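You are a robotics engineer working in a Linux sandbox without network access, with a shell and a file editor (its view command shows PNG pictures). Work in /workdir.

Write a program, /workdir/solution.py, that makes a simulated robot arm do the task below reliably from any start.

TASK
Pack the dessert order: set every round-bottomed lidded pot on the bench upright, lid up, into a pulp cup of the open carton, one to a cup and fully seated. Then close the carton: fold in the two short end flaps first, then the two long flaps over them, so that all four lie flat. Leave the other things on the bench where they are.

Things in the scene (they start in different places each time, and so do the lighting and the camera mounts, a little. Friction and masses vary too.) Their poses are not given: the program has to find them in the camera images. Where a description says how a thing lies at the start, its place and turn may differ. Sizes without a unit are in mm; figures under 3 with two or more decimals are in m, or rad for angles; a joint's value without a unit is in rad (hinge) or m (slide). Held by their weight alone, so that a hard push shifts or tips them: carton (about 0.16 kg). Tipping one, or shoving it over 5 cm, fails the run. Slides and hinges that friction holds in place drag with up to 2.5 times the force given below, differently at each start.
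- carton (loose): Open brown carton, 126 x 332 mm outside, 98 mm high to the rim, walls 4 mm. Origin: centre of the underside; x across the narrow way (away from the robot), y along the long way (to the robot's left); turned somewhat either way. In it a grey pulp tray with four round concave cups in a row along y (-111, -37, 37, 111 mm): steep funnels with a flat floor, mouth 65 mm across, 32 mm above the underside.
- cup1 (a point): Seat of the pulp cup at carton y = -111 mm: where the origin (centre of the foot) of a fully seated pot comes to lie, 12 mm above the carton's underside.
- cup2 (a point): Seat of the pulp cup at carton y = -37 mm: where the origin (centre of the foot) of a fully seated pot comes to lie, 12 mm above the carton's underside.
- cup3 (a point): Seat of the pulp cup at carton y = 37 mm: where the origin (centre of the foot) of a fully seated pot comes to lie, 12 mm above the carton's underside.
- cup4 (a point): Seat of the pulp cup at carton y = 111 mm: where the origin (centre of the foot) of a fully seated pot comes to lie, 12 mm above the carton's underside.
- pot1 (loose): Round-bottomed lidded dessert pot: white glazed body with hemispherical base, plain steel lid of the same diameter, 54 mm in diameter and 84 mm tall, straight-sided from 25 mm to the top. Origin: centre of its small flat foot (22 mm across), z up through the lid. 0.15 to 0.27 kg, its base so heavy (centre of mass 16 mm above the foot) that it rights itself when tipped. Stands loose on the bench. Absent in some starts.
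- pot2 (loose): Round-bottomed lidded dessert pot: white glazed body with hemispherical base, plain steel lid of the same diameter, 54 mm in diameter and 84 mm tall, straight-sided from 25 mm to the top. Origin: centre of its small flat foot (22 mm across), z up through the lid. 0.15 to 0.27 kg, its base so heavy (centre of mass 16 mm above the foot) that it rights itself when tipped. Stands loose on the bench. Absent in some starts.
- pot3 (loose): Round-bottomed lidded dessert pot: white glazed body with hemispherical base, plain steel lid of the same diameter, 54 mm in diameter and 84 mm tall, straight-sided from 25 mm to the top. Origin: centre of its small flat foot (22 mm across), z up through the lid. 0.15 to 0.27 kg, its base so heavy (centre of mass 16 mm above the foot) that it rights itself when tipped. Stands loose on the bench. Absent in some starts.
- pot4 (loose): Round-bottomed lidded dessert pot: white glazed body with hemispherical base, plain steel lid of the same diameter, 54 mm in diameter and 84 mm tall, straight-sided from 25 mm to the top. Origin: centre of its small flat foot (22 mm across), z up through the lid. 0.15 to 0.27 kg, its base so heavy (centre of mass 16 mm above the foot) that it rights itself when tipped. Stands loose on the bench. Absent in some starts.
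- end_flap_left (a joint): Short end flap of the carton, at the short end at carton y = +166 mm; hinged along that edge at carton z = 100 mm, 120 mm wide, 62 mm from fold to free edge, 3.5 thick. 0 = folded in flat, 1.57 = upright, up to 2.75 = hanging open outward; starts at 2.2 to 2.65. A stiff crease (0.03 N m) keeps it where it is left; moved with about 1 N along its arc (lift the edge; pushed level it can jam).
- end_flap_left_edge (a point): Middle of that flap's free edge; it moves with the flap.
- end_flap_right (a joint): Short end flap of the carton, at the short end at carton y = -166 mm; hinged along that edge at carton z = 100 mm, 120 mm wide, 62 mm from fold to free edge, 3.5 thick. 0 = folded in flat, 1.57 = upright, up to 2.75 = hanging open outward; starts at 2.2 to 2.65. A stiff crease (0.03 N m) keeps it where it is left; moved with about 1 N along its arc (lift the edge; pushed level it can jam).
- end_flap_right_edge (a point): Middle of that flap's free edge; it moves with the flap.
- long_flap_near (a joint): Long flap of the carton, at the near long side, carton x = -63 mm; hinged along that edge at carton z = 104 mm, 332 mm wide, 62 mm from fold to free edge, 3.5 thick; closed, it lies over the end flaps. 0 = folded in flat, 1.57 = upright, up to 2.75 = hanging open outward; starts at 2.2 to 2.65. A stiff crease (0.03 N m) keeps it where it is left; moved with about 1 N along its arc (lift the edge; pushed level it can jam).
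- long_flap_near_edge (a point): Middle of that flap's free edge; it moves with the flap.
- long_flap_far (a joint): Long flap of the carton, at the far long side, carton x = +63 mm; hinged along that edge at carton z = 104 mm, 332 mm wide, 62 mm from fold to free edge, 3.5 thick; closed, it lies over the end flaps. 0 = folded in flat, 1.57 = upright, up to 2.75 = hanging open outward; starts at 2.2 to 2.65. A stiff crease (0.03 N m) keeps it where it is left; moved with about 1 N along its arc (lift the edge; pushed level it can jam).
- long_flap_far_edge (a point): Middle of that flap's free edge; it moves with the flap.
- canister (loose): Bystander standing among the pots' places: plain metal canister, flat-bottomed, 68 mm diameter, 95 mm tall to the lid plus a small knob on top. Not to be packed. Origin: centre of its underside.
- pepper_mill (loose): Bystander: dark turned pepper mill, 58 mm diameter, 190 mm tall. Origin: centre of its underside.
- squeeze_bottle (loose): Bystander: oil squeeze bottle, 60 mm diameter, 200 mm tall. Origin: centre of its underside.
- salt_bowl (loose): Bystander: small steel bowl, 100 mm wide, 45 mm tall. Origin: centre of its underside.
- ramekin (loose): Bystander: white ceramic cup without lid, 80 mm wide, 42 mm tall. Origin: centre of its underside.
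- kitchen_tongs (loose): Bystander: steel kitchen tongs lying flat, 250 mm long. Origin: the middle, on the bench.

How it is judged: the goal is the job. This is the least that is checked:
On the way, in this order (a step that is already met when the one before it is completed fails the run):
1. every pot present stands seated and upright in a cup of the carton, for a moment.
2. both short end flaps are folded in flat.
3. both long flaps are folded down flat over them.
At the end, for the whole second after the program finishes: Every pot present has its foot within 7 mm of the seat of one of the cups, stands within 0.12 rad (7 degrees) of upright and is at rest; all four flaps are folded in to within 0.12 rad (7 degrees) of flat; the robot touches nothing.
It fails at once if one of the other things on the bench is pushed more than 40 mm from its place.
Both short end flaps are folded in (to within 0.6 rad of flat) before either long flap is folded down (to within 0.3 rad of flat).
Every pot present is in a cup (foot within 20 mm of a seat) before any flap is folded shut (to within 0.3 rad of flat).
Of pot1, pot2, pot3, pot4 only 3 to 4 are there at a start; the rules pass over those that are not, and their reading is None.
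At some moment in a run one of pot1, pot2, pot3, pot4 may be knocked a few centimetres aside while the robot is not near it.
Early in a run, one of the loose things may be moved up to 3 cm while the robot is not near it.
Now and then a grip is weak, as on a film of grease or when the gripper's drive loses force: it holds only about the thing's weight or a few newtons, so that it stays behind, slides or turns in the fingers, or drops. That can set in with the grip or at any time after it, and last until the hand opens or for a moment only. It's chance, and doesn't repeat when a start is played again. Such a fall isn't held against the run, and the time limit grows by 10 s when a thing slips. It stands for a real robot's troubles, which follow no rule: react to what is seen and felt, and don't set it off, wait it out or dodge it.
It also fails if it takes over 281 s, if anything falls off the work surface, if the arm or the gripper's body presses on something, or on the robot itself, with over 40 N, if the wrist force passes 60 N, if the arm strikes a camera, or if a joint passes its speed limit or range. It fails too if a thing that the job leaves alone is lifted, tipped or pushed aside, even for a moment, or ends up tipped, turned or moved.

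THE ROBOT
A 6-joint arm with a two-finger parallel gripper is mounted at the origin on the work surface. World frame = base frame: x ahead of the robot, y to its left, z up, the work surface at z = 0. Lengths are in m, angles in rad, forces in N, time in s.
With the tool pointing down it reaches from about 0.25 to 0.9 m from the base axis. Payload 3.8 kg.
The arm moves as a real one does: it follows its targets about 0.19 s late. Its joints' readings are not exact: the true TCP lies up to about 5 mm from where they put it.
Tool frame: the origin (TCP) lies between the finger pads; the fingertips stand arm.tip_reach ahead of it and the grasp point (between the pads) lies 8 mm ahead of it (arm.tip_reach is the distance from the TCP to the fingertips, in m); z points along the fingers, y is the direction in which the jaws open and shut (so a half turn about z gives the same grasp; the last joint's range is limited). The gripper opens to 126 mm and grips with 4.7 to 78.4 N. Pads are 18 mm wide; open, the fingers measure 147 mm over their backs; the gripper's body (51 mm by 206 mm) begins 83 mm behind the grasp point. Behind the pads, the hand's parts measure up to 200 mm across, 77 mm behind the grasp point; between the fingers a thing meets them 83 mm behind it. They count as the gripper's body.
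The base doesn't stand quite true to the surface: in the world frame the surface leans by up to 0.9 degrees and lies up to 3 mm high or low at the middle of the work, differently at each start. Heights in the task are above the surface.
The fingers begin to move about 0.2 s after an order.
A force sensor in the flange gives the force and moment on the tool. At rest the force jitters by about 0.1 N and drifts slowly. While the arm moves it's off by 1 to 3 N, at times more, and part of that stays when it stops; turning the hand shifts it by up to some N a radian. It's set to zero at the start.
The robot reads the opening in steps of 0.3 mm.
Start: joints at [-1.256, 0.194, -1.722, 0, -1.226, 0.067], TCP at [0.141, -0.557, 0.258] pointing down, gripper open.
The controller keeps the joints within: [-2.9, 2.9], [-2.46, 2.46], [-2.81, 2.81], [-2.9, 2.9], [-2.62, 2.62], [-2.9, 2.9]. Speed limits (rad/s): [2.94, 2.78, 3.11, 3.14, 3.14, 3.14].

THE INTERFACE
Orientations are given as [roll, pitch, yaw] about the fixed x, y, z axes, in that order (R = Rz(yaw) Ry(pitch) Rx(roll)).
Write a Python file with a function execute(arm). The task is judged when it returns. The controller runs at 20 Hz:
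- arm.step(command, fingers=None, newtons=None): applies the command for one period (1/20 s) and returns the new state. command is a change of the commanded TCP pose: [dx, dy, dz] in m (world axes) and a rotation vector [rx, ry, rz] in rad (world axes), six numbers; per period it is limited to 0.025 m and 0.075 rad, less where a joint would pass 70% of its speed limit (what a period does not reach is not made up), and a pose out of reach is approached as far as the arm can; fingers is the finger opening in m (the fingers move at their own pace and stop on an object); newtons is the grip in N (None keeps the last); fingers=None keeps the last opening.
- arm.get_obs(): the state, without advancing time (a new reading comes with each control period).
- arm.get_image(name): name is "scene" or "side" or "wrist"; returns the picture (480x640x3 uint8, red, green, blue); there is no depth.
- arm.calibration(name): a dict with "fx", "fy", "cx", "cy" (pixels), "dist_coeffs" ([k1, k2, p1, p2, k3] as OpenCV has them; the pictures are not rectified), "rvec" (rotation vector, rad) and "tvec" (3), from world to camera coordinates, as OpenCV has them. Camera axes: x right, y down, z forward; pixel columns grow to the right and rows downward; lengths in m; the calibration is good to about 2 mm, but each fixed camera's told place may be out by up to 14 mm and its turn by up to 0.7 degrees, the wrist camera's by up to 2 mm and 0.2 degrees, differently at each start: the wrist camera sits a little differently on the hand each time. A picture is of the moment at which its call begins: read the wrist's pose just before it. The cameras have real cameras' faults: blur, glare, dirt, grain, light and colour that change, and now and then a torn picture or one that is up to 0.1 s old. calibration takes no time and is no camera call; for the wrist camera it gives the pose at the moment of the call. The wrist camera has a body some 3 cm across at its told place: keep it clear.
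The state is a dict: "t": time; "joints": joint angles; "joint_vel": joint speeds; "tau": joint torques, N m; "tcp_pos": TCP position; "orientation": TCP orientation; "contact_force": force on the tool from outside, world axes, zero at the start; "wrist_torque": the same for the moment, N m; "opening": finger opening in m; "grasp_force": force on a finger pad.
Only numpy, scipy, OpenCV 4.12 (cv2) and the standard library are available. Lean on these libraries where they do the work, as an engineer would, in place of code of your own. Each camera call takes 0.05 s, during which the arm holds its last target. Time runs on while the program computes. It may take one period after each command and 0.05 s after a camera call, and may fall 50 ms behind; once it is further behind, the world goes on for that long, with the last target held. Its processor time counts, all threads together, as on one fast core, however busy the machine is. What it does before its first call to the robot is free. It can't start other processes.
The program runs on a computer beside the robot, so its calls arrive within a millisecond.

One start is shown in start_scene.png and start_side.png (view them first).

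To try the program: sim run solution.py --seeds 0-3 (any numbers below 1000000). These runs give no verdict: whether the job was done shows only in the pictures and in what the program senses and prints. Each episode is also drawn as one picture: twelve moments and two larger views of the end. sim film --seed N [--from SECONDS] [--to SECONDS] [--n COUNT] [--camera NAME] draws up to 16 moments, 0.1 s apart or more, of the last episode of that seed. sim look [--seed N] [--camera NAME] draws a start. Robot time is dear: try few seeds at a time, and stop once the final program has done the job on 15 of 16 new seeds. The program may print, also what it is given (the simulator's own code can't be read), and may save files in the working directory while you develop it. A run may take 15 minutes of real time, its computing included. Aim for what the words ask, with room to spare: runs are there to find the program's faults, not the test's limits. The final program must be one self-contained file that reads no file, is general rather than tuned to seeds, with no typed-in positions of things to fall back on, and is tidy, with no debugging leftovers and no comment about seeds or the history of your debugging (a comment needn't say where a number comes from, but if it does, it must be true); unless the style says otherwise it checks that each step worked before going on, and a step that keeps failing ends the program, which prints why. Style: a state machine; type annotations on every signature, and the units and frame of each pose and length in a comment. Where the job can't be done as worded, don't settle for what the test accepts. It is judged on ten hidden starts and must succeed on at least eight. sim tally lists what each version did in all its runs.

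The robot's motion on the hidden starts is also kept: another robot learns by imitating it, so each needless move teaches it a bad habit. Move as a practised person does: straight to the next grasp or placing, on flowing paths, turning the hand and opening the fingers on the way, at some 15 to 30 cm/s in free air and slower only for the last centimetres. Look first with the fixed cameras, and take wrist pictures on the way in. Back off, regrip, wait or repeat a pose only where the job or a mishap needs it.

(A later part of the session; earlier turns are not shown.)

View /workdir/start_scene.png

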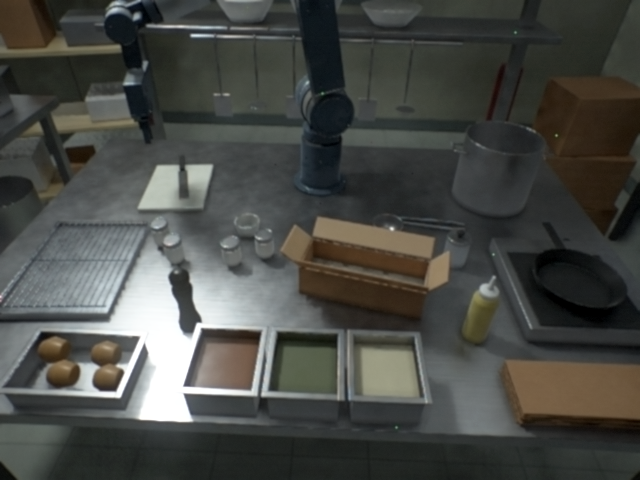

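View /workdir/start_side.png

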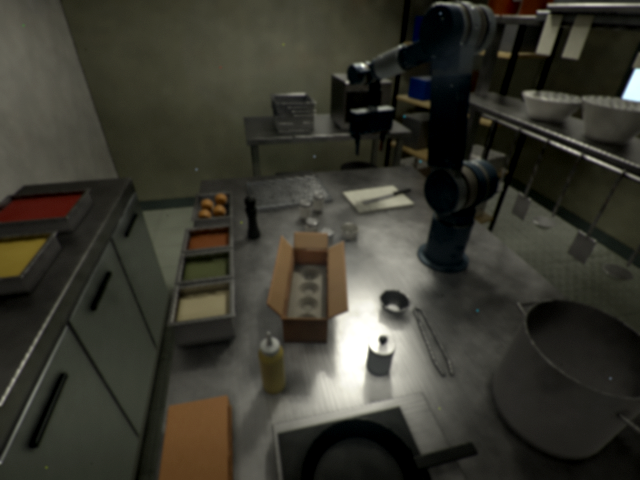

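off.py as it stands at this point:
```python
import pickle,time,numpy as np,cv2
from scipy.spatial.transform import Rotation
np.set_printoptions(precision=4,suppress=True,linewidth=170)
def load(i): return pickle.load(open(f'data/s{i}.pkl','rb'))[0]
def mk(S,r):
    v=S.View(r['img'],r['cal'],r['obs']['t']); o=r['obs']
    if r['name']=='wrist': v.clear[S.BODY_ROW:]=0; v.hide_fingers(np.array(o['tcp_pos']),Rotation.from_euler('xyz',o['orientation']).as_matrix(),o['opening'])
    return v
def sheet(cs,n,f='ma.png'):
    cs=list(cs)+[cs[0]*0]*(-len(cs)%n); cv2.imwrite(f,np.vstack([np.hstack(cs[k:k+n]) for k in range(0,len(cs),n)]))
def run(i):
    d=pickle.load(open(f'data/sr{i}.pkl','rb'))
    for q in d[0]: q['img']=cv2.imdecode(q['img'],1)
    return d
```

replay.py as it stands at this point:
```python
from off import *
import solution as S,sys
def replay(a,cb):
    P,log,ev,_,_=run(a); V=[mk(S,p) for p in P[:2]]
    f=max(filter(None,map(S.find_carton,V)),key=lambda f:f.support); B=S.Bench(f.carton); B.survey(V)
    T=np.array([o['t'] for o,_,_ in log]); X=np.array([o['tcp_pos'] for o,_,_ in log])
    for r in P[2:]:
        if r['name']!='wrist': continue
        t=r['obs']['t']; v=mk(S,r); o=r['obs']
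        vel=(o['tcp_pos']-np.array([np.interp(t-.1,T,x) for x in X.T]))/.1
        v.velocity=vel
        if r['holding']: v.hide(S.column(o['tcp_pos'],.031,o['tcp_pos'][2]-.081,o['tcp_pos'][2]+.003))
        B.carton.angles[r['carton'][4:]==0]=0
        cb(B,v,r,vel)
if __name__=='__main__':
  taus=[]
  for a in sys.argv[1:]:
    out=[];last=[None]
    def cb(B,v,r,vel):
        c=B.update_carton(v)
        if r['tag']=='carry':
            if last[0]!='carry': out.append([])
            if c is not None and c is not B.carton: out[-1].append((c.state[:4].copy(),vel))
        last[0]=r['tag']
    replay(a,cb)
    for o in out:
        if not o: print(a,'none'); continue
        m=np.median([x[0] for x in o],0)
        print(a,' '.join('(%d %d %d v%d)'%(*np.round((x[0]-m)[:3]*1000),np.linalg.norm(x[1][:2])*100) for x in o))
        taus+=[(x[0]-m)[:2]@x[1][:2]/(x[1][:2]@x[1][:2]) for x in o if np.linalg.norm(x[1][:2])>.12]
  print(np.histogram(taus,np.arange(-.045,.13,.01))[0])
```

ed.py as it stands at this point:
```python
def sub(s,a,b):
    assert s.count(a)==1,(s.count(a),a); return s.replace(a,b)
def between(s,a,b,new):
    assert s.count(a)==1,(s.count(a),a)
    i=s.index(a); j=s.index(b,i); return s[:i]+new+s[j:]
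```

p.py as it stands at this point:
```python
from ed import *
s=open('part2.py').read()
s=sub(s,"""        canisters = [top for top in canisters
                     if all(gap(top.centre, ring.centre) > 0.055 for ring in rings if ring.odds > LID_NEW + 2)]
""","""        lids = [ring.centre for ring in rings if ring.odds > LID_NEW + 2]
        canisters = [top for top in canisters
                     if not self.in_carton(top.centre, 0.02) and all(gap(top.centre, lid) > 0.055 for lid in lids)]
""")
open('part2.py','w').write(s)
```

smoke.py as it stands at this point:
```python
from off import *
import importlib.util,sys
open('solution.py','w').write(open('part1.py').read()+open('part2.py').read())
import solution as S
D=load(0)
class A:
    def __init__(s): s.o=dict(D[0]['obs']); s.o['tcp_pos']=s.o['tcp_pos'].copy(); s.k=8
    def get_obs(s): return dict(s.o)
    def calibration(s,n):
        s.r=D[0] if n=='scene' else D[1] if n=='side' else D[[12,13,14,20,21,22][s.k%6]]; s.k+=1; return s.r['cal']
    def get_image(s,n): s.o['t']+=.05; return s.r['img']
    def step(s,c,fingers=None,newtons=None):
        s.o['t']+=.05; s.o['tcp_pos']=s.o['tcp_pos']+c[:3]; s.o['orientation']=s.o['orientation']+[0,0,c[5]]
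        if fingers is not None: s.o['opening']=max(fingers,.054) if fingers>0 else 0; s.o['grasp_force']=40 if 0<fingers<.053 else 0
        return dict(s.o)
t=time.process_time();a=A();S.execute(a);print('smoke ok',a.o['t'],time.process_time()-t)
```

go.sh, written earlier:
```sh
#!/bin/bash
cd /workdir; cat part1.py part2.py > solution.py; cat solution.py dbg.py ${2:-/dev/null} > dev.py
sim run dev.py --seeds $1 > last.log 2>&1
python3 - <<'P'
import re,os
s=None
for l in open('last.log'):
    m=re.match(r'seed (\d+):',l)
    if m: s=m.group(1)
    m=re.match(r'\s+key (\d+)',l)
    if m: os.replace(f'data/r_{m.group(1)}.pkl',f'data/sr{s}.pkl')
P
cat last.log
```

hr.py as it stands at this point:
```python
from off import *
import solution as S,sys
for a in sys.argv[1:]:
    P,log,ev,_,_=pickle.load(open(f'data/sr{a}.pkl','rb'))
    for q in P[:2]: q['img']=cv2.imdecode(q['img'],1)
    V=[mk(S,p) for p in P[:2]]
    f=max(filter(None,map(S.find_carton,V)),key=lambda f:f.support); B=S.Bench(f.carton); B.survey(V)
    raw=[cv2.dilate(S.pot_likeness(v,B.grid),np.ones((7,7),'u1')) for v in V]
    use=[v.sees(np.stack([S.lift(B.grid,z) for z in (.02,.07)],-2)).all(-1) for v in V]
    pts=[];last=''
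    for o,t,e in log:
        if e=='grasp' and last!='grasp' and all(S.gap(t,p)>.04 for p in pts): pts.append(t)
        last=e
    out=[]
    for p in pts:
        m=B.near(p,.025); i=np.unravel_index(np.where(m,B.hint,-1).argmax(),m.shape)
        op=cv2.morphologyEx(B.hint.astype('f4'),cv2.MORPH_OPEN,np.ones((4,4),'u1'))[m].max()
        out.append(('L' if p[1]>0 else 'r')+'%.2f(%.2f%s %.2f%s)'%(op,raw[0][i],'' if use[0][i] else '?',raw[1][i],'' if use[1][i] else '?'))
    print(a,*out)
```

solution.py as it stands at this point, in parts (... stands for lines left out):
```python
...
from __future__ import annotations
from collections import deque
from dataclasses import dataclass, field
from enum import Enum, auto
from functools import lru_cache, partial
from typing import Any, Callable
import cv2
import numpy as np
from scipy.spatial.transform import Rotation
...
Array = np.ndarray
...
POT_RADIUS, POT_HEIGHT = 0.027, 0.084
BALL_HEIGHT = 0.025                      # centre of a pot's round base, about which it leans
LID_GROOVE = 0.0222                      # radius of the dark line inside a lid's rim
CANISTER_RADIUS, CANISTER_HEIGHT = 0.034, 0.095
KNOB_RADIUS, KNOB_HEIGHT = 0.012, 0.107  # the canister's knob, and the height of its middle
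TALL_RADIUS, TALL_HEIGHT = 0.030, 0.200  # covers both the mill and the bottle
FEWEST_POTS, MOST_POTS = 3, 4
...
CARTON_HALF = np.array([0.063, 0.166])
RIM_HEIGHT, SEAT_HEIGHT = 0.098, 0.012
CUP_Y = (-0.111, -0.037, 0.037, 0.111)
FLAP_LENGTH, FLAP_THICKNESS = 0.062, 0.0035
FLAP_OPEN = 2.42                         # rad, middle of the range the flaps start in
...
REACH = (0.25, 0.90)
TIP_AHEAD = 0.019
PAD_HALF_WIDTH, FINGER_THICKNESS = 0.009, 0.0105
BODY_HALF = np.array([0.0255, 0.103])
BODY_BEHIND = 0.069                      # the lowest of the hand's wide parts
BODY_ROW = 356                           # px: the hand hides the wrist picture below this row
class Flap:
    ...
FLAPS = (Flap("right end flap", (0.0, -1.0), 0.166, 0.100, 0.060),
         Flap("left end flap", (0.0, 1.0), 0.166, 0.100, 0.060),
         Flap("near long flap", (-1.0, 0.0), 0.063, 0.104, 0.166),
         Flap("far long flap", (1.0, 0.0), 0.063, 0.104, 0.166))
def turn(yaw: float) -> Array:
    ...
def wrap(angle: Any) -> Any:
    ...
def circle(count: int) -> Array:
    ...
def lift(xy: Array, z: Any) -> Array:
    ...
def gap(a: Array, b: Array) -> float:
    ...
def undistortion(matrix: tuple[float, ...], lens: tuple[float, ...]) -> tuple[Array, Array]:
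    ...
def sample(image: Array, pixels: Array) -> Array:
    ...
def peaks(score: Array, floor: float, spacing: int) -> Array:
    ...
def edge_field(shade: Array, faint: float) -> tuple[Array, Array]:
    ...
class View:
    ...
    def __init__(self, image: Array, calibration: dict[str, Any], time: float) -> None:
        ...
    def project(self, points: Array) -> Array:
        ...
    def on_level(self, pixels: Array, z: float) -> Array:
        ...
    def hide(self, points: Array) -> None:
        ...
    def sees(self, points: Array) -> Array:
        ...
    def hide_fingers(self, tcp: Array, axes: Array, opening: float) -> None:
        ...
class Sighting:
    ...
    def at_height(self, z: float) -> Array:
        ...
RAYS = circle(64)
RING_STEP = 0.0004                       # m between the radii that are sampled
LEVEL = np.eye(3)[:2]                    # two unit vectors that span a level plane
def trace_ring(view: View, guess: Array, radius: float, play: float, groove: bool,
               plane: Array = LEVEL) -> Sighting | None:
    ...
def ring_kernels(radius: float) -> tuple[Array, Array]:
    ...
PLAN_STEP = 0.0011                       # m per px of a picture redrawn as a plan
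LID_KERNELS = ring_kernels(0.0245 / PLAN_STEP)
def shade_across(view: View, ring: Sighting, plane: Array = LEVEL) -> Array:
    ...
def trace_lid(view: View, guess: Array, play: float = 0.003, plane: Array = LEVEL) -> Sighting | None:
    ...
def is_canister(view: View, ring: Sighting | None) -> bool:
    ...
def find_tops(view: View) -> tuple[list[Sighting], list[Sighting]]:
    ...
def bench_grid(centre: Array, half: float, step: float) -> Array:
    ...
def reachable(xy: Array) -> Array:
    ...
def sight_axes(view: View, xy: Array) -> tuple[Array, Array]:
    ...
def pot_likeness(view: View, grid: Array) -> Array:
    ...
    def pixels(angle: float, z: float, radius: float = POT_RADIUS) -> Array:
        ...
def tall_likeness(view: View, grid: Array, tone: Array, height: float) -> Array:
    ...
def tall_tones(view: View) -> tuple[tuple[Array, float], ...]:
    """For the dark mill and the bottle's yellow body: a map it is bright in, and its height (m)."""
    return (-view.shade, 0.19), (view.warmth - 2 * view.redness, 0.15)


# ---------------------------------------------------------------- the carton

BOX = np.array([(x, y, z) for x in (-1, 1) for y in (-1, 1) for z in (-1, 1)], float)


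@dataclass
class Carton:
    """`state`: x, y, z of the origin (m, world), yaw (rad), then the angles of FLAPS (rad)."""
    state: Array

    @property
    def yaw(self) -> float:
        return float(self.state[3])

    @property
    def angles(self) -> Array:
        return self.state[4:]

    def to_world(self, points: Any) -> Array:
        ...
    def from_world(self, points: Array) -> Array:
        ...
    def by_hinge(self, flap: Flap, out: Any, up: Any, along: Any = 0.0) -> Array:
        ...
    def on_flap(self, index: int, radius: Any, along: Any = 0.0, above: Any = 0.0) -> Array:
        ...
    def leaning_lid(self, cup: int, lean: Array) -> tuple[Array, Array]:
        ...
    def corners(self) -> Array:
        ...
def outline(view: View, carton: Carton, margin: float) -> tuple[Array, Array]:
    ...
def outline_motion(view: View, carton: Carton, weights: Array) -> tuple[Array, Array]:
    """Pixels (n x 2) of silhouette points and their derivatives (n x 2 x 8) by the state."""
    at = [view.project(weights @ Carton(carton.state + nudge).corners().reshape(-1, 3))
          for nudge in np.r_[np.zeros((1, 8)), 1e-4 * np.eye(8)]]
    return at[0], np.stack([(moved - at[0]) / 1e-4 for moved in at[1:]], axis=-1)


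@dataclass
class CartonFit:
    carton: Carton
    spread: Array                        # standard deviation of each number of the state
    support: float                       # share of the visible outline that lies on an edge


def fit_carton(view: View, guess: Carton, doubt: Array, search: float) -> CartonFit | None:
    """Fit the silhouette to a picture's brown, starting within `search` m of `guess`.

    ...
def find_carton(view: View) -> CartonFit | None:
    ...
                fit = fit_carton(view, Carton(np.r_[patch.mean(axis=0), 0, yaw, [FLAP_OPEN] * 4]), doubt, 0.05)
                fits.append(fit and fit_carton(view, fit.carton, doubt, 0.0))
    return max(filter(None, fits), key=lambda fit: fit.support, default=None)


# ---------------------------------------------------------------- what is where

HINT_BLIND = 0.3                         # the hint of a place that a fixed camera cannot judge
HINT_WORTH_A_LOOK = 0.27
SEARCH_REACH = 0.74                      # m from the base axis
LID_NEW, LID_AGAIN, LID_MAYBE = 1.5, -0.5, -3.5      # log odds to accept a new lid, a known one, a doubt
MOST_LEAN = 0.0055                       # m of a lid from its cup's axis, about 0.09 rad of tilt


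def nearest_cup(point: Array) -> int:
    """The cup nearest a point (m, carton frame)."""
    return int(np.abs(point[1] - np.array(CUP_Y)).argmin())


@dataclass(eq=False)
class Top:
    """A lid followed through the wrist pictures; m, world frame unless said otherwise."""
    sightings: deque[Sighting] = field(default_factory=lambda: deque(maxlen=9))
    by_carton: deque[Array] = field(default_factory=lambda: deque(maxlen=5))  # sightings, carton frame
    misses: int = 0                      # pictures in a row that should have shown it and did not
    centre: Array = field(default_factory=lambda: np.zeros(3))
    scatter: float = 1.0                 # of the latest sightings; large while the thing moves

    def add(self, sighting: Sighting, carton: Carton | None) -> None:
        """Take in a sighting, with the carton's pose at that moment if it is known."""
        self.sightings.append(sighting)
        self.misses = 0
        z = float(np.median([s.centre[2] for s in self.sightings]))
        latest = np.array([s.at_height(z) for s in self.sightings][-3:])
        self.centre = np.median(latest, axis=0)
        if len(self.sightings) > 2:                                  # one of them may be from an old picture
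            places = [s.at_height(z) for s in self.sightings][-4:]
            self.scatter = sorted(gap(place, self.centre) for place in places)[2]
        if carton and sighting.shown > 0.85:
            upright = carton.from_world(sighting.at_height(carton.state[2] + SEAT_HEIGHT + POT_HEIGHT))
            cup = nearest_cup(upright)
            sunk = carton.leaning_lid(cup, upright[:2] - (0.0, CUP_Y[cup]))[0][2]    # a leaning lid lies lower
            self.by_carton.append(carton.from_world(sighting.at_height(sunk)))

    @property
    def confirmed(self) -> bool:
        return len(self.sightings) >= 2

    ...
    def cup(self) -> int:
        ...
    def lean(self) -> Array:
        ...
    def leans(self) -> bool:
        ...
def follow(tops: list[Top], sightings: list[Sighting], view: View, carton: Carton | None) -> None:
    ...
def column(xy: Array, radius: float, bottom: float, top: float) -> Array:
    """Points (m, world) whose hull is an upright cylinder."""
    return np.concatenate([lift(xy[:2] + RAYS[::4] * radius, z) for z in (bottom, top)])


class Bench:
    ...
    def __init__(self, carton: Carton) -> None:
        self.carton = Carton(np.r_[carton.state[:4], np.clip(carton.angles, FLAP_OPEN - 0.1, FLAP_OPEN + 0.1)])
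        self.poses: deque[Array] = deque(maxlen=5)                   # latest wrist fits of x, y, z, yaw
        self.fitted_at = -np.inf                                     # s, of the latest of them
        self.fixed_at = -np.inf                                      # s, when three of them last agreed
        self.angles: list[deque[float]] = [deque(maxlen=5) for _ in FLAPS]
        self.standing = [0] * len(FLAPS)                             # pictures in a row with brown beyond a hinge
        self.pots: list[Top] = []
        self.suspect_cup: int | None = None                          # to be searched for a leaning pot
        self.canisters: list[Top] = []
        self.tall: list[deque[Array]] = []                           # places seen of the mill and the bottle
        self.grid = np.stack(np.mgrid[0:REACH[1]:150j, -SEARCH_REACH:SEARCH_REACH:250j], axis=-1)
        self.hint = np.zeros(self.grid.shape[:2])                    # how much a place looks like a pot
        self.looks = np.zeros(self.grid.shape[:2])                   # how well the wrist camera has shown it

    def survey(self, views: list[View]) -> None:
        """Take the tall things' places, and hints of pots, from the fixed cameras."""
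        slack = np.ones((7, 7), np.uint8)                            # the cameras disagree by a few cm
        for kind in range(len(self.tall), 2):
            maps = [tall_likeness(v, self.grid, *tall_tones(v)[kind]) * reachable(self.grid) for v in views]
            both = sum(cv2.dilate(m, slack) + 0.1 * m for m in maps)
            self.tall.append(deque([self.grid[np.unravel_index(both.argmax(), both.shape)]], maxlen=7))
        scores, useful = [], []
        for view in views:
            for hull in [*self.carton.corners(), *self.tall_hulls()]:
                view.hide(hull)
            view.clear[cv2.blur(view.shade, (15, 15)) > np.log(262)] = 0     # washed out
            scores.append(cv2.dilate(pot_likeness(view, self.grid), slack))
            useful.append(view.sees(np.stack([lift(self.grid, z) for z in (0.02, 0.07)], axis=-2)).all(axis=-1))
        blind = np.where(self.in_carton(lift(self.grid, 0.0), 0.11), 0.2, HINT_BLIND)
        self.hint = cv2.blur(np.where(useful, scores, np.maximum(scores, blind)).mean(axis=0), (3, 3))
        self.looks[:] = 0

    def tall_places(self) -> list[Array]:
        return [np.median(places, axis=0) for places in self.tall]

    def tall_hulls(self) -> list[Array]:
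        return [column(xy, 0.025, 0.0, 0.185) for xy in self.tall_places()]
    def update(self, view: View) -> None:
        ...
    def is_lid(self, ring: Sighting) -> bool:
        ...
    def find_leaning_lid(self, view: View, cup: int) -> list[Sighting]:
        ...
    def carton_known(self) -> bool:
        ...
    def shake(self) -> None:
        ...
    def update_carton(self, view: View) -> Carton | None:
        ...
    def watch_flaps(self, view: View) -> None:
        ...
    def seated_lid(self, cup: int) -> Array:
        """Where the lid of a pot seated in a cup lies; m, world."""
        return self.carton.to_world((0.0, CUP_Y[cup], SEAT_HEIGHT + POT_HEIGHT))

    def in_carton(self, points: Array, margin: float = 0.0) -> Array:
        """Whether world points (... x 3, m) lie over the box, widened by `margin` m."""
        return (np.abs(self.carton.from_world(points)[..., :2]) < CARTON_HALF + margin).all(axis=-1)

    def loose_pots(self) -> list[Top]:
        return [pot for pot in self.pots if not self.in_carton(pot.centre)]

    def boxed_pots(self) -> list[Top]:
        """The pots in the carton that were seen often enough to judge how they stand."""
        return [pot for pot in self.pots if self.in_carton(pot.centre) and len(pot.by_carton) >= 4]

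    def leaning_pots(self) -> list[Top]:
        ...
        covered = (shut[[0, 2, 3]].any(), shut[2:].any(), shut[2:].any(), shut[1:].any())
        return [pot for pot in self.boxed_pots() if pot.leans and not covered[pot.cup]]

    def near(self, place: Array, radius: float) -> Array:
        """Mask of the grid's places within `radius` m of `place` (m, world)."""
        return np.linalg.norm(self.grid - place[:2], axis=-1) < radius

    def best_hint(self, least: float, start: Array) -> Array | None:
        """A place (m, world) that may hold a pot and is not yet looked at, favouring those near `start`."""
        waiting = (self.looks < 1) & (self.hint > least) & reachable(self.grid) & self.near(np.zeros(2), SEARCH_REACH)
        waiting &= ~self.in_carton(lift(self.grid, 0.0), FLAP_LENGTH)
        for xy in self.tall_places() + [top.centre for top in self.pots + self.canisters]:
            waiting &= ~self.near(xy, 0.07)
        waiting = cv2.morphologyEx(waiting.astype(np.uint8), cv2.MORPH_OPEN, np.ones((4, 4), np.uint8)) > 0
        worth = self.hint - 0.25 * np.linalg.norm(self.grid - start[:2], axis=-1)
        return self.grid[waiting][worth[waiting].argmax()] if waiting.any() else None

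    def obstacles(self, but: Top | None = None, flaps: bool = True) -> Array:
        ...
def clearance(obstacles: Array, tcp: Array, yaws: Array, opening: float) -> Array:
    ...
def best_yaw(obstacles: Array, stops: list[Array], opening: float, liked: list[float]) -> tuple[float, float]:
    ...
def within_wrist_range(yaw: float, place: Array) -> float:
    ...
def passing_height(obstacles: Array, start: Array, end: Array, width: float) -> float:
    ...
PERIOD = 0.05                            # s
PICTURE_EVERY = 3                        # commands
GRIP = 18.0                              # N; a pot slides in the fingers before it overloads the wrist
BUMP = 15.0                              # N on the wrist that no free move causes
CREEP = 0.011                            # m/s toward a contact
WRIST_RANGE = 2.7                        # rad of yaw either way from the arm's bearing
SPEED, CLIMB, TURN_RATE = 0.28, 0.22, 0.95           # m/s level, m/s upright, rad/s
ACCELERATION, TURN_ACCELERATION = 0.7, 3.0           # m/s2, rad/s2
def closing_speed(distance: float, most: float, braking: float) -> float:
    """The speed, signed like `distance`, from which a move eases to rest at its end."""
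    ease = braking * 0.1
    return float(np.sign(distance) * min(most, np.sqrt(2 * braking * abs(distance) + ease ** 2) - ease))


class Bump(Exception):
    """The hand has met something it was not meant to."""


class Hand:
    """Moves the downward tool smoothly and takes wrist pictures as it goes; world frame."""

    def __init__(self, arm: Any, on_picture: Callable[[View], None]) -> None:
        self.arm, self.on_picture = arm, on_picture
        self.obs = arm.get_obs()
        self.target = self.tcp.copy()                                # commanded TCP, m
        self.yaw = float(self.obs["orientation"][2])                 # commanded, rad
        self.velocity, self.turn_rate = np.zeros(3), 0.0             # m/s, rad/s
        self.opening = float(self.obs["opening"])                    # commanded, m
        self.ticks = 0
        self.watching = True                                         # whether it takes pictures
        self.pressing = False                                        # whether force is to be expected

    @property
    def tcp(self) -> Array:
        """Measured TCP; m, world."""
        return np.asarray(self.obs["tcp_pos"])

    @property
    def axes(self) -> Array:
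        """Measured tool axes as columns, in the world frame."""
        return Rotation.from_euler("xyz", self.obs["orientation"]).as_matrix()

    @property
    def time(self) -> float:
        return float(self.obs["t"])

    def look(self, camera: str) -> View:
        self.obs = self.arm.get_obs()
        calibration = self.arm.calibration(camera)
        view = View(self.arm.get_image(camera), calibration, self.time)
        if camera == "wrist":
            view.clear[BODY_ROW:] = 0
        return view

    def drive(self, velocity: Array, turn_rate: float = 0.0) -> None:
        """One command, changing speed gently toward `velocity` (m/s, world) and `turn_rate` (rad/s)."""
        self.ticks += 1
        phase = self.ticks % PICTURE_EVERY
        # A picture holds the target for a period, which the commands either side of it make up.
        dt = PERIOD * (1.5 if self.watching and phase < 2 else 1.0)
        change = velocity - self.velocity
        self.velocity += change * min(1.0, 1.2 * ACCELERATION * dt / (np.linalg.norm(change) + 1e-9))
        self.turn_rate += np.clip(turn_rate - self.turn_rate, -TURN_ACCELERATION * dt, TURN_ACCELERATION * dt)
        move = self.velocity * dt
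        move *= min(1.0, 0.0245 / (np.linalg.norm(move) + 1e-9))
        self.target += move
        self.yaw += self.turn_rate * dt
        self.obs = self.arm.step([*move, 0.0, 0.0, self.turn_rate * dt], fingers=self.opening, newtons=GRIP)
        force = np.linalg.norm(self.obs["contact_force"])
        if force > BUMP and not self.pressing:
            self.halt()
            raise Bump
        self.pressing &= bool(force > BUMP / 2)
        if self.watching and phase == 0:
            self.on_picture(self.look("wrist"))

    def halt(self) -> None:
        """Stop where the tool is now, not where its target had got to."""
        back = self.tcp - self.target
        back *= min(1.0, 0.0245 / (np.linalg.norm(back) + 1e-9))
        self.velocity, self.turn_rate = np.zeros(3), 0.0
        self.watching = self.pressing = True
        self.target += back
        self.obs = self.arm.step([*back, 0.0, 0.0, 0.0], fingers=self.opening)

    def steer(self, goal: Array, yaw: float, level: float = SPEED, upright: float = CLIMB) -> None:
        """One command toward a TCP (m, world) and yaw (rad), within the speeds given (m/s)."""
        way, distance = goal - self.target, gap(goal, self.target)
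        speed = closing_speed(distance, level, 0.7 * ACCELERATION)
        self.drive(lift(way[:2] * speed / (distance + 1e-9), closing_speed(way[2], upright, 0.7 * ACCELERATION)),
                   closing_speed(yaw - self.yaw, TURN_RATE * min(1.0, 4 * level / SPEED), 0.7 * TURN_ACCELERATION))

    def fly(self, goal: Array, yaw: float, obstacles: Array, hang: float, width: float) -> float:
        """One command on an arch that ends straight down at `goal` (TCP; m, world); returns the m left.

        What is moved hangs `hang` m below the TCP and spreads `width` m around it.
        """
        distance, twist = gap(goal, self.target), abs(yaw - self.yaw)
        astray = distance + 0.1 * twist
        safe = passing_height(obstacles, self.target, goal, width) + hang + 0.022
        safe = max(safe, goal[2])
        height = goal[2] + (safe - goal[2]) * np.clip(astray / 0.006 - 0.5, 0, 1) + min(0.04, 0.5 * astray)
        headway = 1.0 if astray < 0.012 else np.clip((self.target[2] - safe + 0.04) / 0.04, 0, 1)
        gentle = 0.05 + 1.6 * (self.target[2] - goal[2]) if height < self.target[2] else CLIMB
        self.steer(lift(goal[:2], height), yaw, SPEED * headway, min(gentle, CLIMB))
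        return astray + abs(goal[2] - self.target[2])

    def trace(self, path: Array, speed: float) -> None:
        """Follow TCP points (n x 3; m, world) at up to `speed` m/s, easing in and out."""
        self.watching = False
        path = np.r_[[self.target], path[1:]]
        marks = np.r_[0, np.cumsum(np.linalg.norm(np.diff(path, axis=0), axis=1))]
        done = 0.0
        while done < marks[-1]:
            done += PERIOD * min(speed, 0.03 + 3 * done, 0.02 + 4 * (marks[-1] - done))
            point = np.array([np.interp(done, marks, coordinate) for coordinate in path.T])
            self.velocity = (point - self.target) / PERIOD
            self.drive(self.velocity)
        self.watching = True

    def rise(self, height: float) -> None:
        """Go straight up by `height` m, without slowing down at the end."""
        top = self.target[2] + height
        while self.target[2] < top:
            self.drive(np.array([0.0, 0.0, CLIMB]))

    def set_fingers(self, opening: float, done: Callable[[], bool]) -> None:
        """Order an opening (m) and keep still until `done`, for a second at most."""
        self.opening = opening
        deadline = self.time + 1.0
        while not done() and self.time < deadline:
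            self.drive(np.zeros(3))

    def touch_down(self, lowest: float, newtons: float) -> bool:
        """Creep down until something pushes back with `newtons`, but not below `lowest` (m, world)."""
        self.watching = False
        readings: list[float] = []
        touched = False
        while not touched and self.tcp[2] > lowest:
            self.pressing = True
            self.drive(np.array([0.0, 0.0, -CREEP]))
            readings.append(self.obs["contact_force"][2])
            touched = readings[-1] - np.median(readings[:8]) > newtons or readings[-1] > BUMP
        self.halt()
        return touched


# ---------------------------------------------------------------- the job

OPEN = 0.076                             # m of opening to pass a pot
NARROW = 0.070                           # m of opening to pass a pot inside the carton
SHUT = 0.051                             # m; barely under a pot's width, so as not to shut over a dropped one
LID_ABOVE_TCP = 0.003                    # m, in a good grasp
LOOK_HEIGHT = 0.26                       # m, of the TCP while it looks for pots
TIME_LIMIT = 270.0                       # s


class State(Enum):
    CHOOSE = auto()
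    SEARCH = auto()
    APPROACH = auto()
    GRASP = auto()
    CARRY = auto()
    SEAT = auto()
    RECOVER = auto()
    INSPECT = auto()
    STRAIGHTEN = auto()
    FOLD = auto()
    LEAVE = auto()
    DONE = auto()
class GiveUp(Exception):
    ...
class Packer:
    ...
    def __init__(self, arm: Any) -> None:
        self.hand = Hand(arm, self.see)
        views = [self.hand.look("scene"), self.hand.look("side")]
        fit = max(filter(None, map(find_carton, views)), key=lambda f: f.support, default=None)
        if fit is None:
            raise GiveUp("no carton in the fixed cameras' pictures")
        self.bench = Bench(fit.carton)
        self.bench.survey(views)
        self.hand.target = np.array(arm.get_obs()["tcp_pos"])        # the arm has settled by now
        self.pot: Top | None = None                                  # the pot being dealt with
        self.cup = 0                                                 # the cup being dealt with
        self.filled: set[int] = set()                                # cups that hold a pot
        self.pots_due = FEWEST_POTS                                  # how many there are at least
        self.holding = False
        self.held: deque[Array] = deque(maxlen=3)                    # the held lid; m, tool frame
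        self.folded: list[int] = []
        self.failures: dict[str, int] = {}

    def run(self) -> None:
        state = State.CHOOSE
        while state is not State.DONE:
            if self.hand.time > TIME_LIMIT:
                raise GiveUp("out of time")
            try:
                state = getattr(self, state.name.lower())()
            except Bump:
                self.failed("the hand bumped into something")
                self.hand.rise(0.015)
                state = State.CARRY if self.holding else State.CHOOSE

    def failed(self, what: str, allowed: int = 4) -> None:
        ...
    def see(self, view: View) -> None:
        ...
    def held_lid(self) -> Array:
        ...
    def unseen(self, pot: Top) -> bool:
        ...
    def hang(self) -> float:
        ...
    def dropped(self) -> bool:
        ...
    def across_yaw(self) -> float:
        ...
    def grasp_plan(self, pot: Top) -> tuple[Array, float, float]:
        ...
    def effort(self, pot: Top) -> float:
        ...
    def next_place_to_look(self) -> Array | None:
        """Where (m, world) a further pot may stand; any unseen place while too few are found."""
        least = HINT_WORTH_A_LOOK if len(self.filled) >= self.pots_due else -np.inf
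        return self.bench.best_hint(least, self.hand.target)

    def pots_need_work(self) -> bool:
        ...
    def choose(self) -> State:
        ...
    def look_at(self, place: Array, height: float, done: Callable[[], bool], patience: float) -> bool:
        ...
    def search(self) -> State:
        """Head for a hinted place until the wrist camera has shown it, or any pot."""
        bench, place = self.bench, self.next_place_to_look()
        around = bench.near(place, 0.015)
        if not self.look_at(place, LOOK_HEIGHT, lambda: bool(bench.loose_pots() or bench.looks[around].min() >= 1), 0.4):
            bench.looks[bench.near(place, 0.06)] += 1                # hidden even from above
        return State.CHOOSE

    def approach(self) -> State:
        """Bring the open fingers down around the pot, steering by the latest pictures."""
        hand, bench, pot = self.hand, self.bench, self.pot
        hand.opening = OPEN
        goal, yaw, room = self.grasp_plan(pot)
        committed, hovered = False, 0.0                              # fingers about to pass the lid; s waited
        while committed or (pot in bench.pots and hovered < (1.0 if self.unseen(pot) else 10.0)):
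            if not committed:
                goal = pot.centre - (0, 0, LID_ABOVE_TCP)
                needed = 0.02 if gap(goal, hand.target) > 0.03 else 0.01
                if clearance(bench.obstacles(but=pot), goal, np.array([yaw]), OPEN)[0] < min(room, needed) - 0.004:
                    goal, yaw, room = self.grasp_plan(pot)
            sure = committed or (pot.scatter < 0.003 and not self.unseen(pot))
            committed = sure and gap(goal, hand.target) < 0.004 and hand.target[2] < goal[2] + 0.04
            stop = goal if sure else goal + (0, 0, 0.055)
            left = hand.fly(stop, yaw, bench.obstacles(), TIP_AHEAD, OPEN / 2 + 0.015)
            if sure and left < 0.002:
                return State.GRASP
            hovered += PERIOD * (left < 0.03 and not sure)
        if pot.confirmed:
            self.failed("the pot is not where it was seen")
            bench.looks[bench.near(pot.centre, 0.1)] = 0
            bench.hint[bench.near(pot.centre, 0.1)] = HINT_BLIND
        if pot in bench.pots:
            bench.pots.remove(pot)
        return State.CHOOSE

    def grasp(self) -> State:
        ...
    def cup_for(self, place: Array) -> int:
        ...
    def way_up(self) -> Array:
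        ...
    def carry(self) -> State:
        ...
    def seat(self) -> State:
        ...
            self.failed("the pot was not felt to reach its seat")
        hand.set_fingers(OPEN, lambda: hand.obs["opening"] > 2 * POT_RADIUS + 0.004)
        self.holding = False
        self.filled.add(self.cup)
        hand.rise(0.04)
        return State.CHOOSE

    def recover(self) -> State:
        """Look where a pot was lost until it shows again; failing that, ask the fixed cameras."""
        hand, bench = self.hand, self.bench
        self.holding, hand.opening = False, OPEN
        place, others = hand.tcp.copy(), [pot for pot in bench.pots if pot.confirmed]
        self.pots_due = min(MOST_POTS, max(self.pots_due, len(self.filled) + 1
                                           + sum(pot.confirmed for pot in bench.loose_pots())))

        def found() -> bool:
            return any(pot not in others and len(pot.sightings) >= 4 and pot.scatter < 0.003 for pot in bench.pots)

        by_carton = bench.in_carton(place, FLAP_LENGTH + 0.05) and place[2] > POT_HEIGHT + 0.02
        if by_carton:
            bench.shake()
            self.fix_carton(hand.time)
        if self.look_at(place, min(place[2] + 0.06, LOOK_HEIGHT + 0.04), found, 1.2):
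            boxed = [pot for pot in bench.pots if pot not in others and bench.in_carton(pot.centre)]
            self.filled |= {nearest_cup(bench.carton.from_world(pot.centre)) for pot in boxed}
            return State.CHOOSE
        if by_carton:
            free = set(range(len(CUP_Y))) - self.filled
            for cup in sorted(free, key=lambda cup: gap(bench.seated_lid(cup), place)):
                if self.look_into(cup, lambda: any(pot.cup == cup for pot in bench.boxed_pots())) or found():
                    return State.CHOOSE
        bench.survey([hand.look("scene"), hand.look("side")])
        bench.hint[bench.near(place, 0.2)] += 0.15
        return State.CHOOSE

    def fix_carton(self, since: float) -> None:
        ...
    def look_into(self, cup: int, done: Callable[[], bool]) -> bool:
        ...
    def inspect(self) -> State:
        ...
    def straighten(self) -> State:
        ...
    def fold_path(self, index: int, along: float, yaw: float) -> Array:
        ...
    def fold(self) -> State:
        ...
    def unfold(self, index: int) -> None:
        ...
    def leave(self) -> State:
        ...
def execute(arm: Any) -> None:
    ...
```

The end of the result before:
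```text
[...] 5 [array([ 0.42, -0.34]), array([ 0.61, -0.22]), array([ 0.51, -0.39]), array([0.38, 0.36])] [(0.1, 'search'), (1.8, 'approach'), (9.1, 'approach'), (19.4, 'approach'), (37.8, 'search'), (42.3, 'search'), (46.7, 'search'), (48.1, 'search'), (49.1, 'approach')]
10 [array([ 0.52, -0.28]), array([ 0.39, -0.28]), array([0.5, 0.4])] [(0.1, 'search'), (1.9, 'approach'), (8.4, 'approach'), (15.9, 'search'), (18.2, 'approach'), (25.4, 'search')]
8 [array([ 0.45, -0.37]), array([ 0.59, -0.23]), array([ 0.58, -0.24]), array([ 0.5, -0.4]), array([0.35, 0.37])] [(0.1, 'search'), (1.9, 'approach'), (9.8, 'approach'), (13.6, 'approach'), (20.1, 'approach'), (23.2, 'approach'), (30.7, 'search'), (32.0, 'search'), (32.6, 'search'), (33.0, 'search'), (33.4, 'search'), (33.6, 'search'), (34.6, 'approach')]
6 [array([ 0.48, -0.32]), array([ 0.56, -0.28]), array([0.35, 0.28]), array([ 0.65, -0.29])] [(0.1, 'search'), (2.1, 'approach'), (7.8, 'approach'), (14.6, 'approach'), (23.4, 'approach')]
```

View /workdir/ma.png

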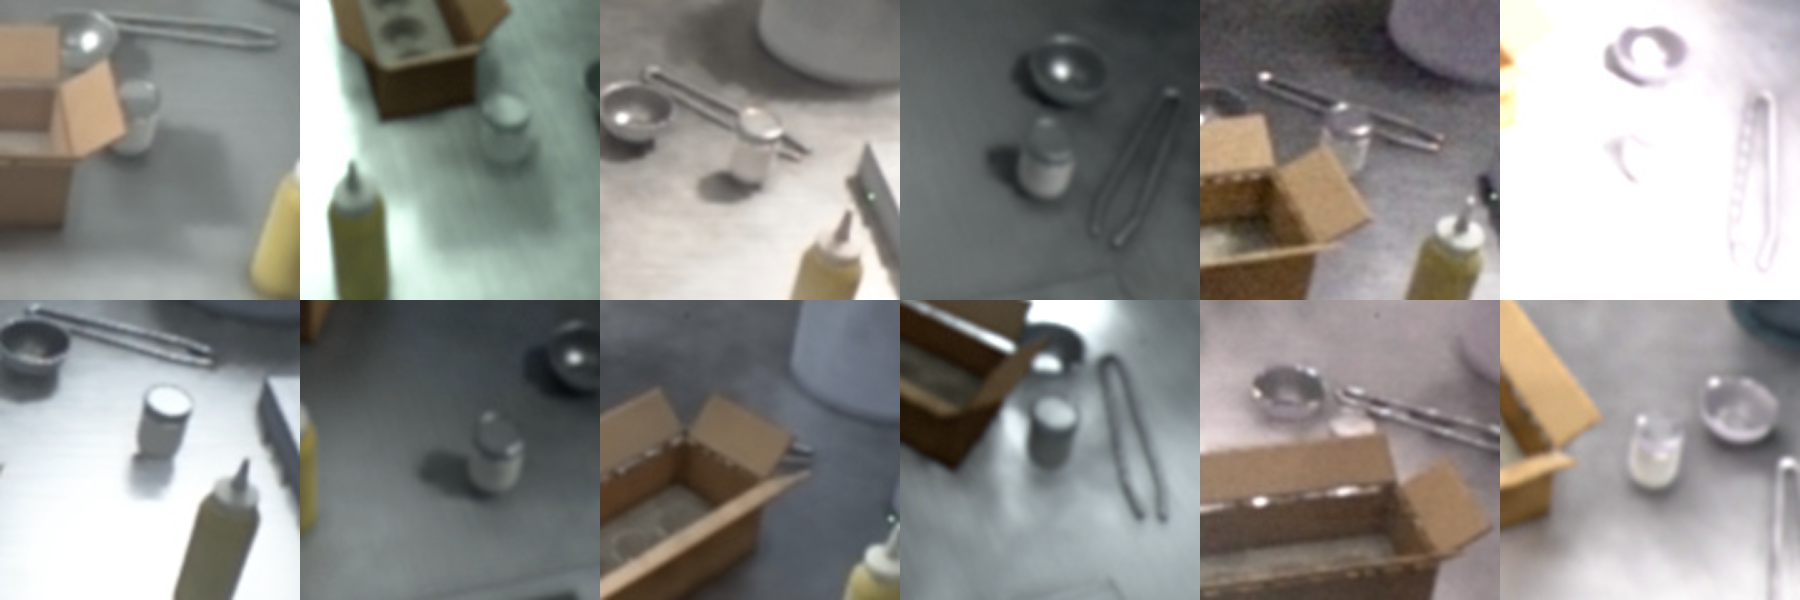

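```bash
cd /workdir && cat > h3.py <<'E'
from off import *
import solution as S,sys
from replay import replay
for a in sys.argv[1:]:
    BB=[None]; state={'fold':False}
    def cb(B,v,r,vel):
        BB[0]=B
        if r['tag']=='fold': state['fold']=True
        if not state['fold']: B.update(v)
    replay(a,cb); B=BB[0]; out=[]
    for k in range(5):
        p=B.best_hint(0.18,B.carton.state[:3])
        if p is None: break
        m=B.near(p,.03); op=cv2.morphologyEx(B.hint.astype('f4'),cv2.MORPH_OPEN,np.ones((4,4),'u1'))[m].max()
        out.append('%.2f@(%.2f,%.2f)'%(op,*p)); B.looks[B.near(p,.13)]=5
    print(a,*out)
E
python3 h3.py 1 2 3 4 5 6 7 8 9 10 11 12; sed -i 's/B.near(p,.025)/B.near(p,.06)/' hr.py; python3 hr.py 12 9
```

```text
1 0.19@(0.27,0.45)
2 0.32@(0.36,0.25) 0.30@(0.54,0.51) 0.23@(0.42,0.38)
3
4 0.39@(0.37,0.28) 0.28@(0.41,0.41) 0.24@(0.43,0.15) 0.18@(0.56,0.45)
5 0.30@(0.54,0.48) 0.28@(0.40,0.63) 0.32@(0.08,-0.45) 0.24@(0.30,-0.18) 0.21@(0.33,0.51)
6 0.24@(0.49,0.56) 0.20@(0.26,0.26) 0.27@(0.31,0.59)
7 0.19@(0.28,0.45) 0.20@(0.33,0.63)
8 0.19@(0.18,0.31) 0.25@(0.33,-0.61)
9 0.19@(0.48,0.51)
10 0.21@(0.49,-0.54)
11 0.28@(0.37,0.36) 0.30@(0.51,0.46) 0.21@(0.25,0.40) 0.21@(0.34,0.50) 0.21@(0.14,0.29)
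12 0.21@(0.50,0.51) 0.21@(0.08,-0.24) 0.19@(0.11,-0.70)
12 r0.35(0.39 0.38) r0.39(0.52 0.09?) r0.34(0.35 0.33?) L0.29(0.37 0.23)
9 r0.32(0.35 0.30?) r0.31(0.32 0.11?) r0.43(0.66 0.12?) L0.30(0.25 0.40)
```

```bash
cd /workdir && cat > p.py <<'E'
from ed import *
s=open('part2.py').read()
s=sub(s,"""HINT_BLIND = 0.3                         # the hint of a place that a fixed camera cannot judge
HINT_WORTH_A_LOOK = 0.27
""","""HINT_WORTH_A_LOOK = 0.23                 # mean `pot_likeness` in the fixed cameras
HINT_BLIND = 0.26                        # what a fixed camera counts for where it cannot judge
""")
s=sub(s,"""        self.looks = np.zeros(""","""        self.worth_a_look = np.zeros(self.grid.shape[:2], bool)
        self.looks = np.zeros(""")
s=sub(s,"""        self.hint = cv2.blur(np.where(useful, scores, np.maximum(scores, blind)).mean(axis=0), (3, 3))
        self.looks[:] = 0

    def tall_places(self) -> list[Array]:
        return [np.median(places, axis=0) for places in self.tall]

    def tall_hulls(self) -> list[Array]:
""","""        hopeful = np.where(useful, scores, np.maximum(scores, blind))
        self.hint = cv2.blur(np.mean(scores, axis=0), (3, 3))
        self.worth_a_look = cv2.blur(hopeful.mean(axis=0), (3, 3)) > HINT_WORTH_A_LOOK
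        self.looks[:] = 0

    def lost_near(self, place: Array, radius: float) -> None:
        \"\"\"Put what lies within `radius` m of `place` (m, world) first in the search for pots.\"\"\"
        around = self.near(place, radius)
        self.looks[around], self.worth_a_look[around] = 0, True
        self.hint[around] += 0.15

    def tall_places(self) -> list[Array]:
        \"\"\"Where (x, y; m, world) the mill and the bottle stand.\"\"\"
        return [np.median(places, axis=0) for places in self.tall]

    def tall_hulls(self) -> list[Array]:
        \"\"\"Points (m, world) around what the mill and the bottle hide.\"\"\"
""")
s=between(s,"    def best_hint(","        waiting &= ~self.in_carton","""    def best_hint(self, start: Array, anywhere: bool) -> Array | None:
        \"\"\"A place (m, world) that may hold a pot and is not yet looked at, favouring those near `start`.\"\"\"
        waiting = (self.looks < 1) & (self.worth_a_look | anywhere)
        waiting &= reachable(self.grid) & self.near(np.zeros(2), SEARCH_REACH)
""")
s=sub(s,"""        least = HINT_WORTH_A_LOOK if len(self.filled) >= self.pots_due else -np.inf
        return self.bench.best_hint(least, self.hand.target)
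""","""        return self.bench.best_hint(self.hand.target, anywhere=len(self.filled) < self.pots_due)
""")
s=sub(s,"""            bench.looks[bench.near(pot.centre, 0.1)] = 0
            bench.hint[bench.near(pot.centre, 0.1)] = HINT_BLIND
""","""            bench.lost_near(pot.centre, 0.1)
""")
s=sub(s,"        bench.hint[bench.near(place, 0.2)] += 0.15\n","        bench.lost_near(place, 0.2)\n")
s=sub(s,"""                self.failed("the hand bumped into something")
                self.hand.rise(0.015)
                state = State.CARRY if self.holding else State.CHOOSE
""","""                state = State.BACK_OFF
""")
s=sub(s,"    RECOVER = auto()\n","    BACK_OFF = auto()\n    RECOVER = auto()\n")
s=sub(s,"    def recover(self)","""    def back_off(self) -> State:
        \"\"\"Get clear of something that the hand has bumped into.\"\"\"
        self.failed("the hand bumped into something")
        self.hand.rise(0.015)
        return State.CARRY if self.holding else State.CHOOSE

    def recover(self)""")
s=sub(s,"""        around = bench.near(place, 0.015)
        if not self.look_at(place, LOOK_HEIGHT, lambda: bool(bench.loose_pots() or bench.looks[around].min() >= 1), 0.4):
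""","""        around = bench.near(place, 0.015)

        def shown() -> bool:
            return bool(bench.loose_pots() or bench.looks[around].min() >= 1)

        if not self.look_at(place, LOOK_HEIGHT, shown, 0.4):
""")
s=sub(s,"    def loose_pots(self) -> list[Top]:\n","    def loose_pots(self) -> list[Top]:\n        \"\"\"The pots outside the carton.\"\"\"\n")
s=sub(s,"    def confirmed(self) -> bool:\n","    def confirmed(self) -> bool:\n        \"\"\"Whether more than one picture has shown it.\"\"\"\n")
s=sub(s,"    def time(self) -> float:\n","    def time(self) -> float:\n        \"\"\"Of the latest reading; s.\"\"\"\n")
s=sub(s,"    def look(self, camera: str) -> View:\n","    def look(self, camera: str) -> View:\n        \"\"\"Take a picture.\"\"\"\n")
s=sub(s,"    def run(self) -> None:\n","    def run(self) -> None:\n        \"\"\"Go from state to state until the job is done.\"\"\"\n")
s=sub(s,"    scatter: float = 1.0                 # of the latest sightings;","    scatter: float = 1.0                 # m, of the latest sightings;")
s=sub(s,"    centre: Array = field(default_factory=lambda: np.zeros(3))\n","    centre: Array = field(default_factory=lambda: np.zeros(3))                # m, world\n")
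s=sub(s,"# latest wrist fits of x, y, z, yaw","# latest wrist fits of Carton.state[:4]")
s=sub(s,"        self.angles: list[deque[float]] = [deque(maxlen=5) for _ in FLAPS]\n","        self.angles: list[deque[float]] = [deque(maxlen=5) for _ in FLAPS]       # rad, latest fits\n")
s=sub(s,"        self.folded: list[int] = []\n","        self.folded: list[int] = []                                  # indices into FLAPS\n")
s=sub(s,'''"""Points (m, world) whose hull is an upright cylinder."""''','''"""Points whose hull is an upright cylinder at `xy`; all in m, world."""''')
open('part2.py','w').write(s)
s=open('part1.py').read()
s=sub(s,"sampled\n\n\nLEVEL","sampled\nLEVEL")
s=sub(s,"    def yaw(self) -> float:\n","    def yaw(self) -> float:\n        \"\"\"Of the carton frame in the world; rad.\"\"\"\n")
s=sub(s,"    def angles(self) -> Array:\n","    def angles(self) -> Array:\n        \"\"\"Of the flaps; rad, 0 when folded in flat.\"\"\"\n")
s=sub(s,"class CartonFit:\n","class CartonFit:\n    \"\"\"The carton as one picture shows it.\"\"\"\n")
open('part1.py','w').write(s)
E
python3 p.py && python3 smoke.py > sm.log && awk 'length>120{print FILENAME": "FNR}' solution.py; tail -2 sm.log;  ./go.sh 5,13 inj1.py | grep -v "printed:\|key" | cut -c1-190
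```

```text
Stopped: the pot was not felt to reach its seat, 5 times.
smoke ok 43.349999999999675 8.203995295
seed 5: ran (64.13 s, 1.43 s of it while the program computed)
  peaks (forces smoothed over 0.04 s; joint_speed as a share of its limit): {'wrist_N': 21.88, 'joint_speed': 0.43}
      1.8 search   [ 0.325 -0.414  0.303] -1.32 
      3.4 approach [ 0.419 -0.338  0.087] -1.32 pot [ 0.4172 -0.3403  0.0786] n=8 cartonframe [-0.2871 -0.3708] room 39
       inject drop 6.5 [-0.0207 -0.0587  0.1746]
    6.8 s: the pot slipped out of the fingers
      6.8 carry    [0.588 0.122 0.241] -1.32 cup 2 held [ 1.   0.8 -2.4] C [0.599 0.1   0.006 0.223 2.23  2.52  2.493 2.353]
      8.2 recover  [0.573 0.216 0.262] -1.32 c2[ 1.2 -0. ]z90n7 C[0.598 0.091 0.006 0.216]
     11.1 approach [ 0.608 -0.223  0.085] -1.35 pot [ 0.6068 -0.2232  0.0766] n=9 cartonframe [-0.0623 -0.3081] room 36
       inject drop 13.55 [ 0.0007 -0.0499  0.1705]
    13.8 s: the pot slipped out of the fingers
     13.8 carry    [0.611 0.043 0.226] -1.35 cup 1 held [ 0.3  1.  -3. ] C [0.601 0.091 0.005 0.221 2.233 2.52  2.466 2.319]
     14.9 recover  [0.62  0.009 0.303] -1.35 c1[ 0.9 -6. ]z97n6 C[0.602 0.094 0.002 0.22 ]
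    16.6 s: a pot leans in its cup
     21.6 straighten [0.612 0.041 0.273] -2.45 c1[ 1.5 -1.7]z92n6 C[0.597 0.095 0.003 0.226]
     21.8 inspect  [0.62  0.006 0.291] -2.45 c1[ 1.6 -1.7]z92n7 C[0.597 0.095 0.003 0.226]
     24.3 approach [ 0.511 -0.393  0.083] -1.90 pot [ 0.51   -0.3926  0.0776] n=9 cartonframe [-0.1942 -0.4555] room 98
       inject drop 27.025 [-0.0231 -0.0714  0.1984]
    27.4 s: the pot slipped out of the fingers
     27.4 carry    [ 0.622 -0.031  0.266] -1.64 cup 0 held [ 0.3  1.2 -2. ] C [0.6   0.092 0.006 0.226 2.232 2.52  2.49  2.315]
     28.7 recover  [ 0.622 -0.031  0.3  ] -1.64 c1[1.3 0.6]z95n9 c0[17.  -9.3]z97n5 C[0.599 0.093 0.004 0.206]
    30.7 s: a pot leans in its cup
     34.8 straighten [ 0.62  -0.01   0.155] -2.04 c0[0.3 0.1]z96n3 C[ 0.599  0.093 -0.001  0.203]
     35.0 inspect  [ 0.621 -0.01   0.198] -2.04 c0[0.5 0.1]z96n4 C[ 0.599  0.093 -0.001  0.204]
     36.8 search   [0.39  0.246 0.293] -2.04 
     37.0 search   [0.376 0.263 0.28 ] -1.98 
     38.5 approach [0.374 0.358 0.096] -1.68 pot [0.3754 0.3564 0.0886] n=8 cartonframe [-0.1583  0.3012] room 37
       inject drop 40.6833 [-0.0438  0.0299  0.177 ]
    41.0 s: the pot slipped out of the fingers
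     41.0 carry    [0.564 0.21  0.246] -1.66 cup 3 held [ 1.2  1.1 -0.5] C [0.596 0.094 0.004 0.21  2.23  2.569 2.581 2.382]
     41.8 recover  [0.567 0.209 0.28 ] -1.66 c2[ 1.2 -1.3]z97n9 c1[1.3 4. ]z98n9 c3[-1.7 -0.7]z100n5 C[ 0.596  0.094 -0.001  0.19 ]
     43.2 inspect  [ 0.614 -0.006  0.215] -1.66 c2[ 0.9 -2.1]z97n9 c1[1.2 1. ]z94n9 c0[-1.4  1.1]z94n9 c3[-1.6 -0.9]z100n8 C[ 0.6    0.093 -0.001  0.196]
     62.5 leave    [0.565 0.086 0.255] -1.95 c2[ 3.2 -1.1]z101n9 c1[ 5.  -0.3]z95n9 c0[-1.4  1. ]z98n9 c3[-1.9 -0.1]z98n9 C[ 0.6    0.093 -0.002  0.197] standing [0, 0, 0, 0]
    DONE 62.4833 touch 7.1 7.5 6.7 7.4
seed 13: ran (55.66 s, 1.26 s of it while the program computed)
  peaks (forces smoothed over 0.04 s; joint_speed as a share of its limit): {'wrist_N': 24.26, 'joint_speed': 0.35}
      1.5 search   [ 0.258 -0.524  0.303] -1.32 
      3.1 approach [ 0.493 -0.445  0.089] -1.32 pot [ 0.4925 -0.4456  0.0828] n=9 cartonframe [-0.1574 -0.4949] room 164
       inject drop 6.0833 [-0.018  -0.0606  0.1926]
    6.4 s: the pot slipped out of the fingers
      6.4 carry    [ 0.574 -0.034  0.254] -1.32 cup 0 held [ 0.3  1.1 -3. ] C [0.552 0.085 0.004 0.216 2.316 2.438 2.386 2.427]
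      7.6 recover  [ 0.575 -0.034  0.295] -1.32 c0[-0.1  1.1]z96n4 C[0.552 0.089 0.004 0.216]
      9.7 approach [ 0.482 -0.289  0.091] -1.34 pot [ 0.4816 -0.2899  0.0848] n=9 cartonframe [-0.1497 -0.3551] room 34
       inject drop 12.3333 [-0.0093 -0.0477  0.1661]
    12.7 s: the pot slipped out of the fingers
     12.7 carry    [0.559 0.048 0.22 ] -1.34 cup 1 held [ 1.3  1.1 -2.9] C [0.551 0.089 0.003 0.217 2.321 2.438 2.417 2.433]
     13.6 recover  [ 0.573 -0.017  0.278] -1.34 c0[-0.8  1.6]z93n9 c1[-3.9  0.7]z97n4 C[0.552 0.09  0.002 0.216]
     15.0 search   [0.43  0.303 0.303] -1.34 
     16.4 approach [0.394 0.385 0.1  ] -1.33 pot [0.3949 0.3841 0.0899] n=8 cartonframe [-0.0864  0.3211] room 83
       inject drop 18.5833 [-0.042   0.0576  0.1878]
    18.9 s: the pot slipped out of the fingers
     18.9 carry    [0.519 0.213 0.259] -1.33 cup 3 held [ 1.2  1.1 -0. ] C [0.55  0.09  0.001 0.219 2.317 2.353 2.428 2.451]
     20.3 recover  [0.519 0.213 0.299] -1.33 c3[20.4 -1.8]z100n5 C[0.551 0.092 0.001 0.2  ]
    22.3 s: a pot leans in its cup
     27.2 straighten [0.527 0.21  0.248] -2.03 c1[-0.5 -0.9]z90n9 c3[-1.6 -2. ]z97n6 C[0.552 0.093 0.002 0.206]
     27.4 inspect  [0.528 0.209 0.256] -2.03 c1[-0.  -0.3]z91n9 c3[-1.6 -1.6]z98n7 C[0.552 0.093 0.002 0.203]
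     29.0 search   [0.402 0.378 0.271] -1.93 
     32.2 search   [ 0.207 -0.357  0.288] -1.93 
     34.8 inspect  [ 0.57  -0.022  0.207] -1.93 c0[-0.9  0.6]z91n9 c1[ 0.1 -1.6]z91n9 c3[-2.  -0.2]z88n9 C[0.553 0.09  0.002 0.201]
     54.1 leave    [0.516 0.084 0.254] -1.99 c0[-0.9  0.5]z96n9 c1[2.  0.2]z95n9 c3[-2.3 -0. ]z94n9 C[0.551 0.092 0.001 0.201] standing [0, 0, 0, 0]
    DONE 54.0917 touch 7.5 6.6 3.7 5.7
seed 5 drawn, picture: /workdir/pics/film_33_5.png
seed 13 drawn, picture: /workdir/pics/film_33_13.png
2 run
```

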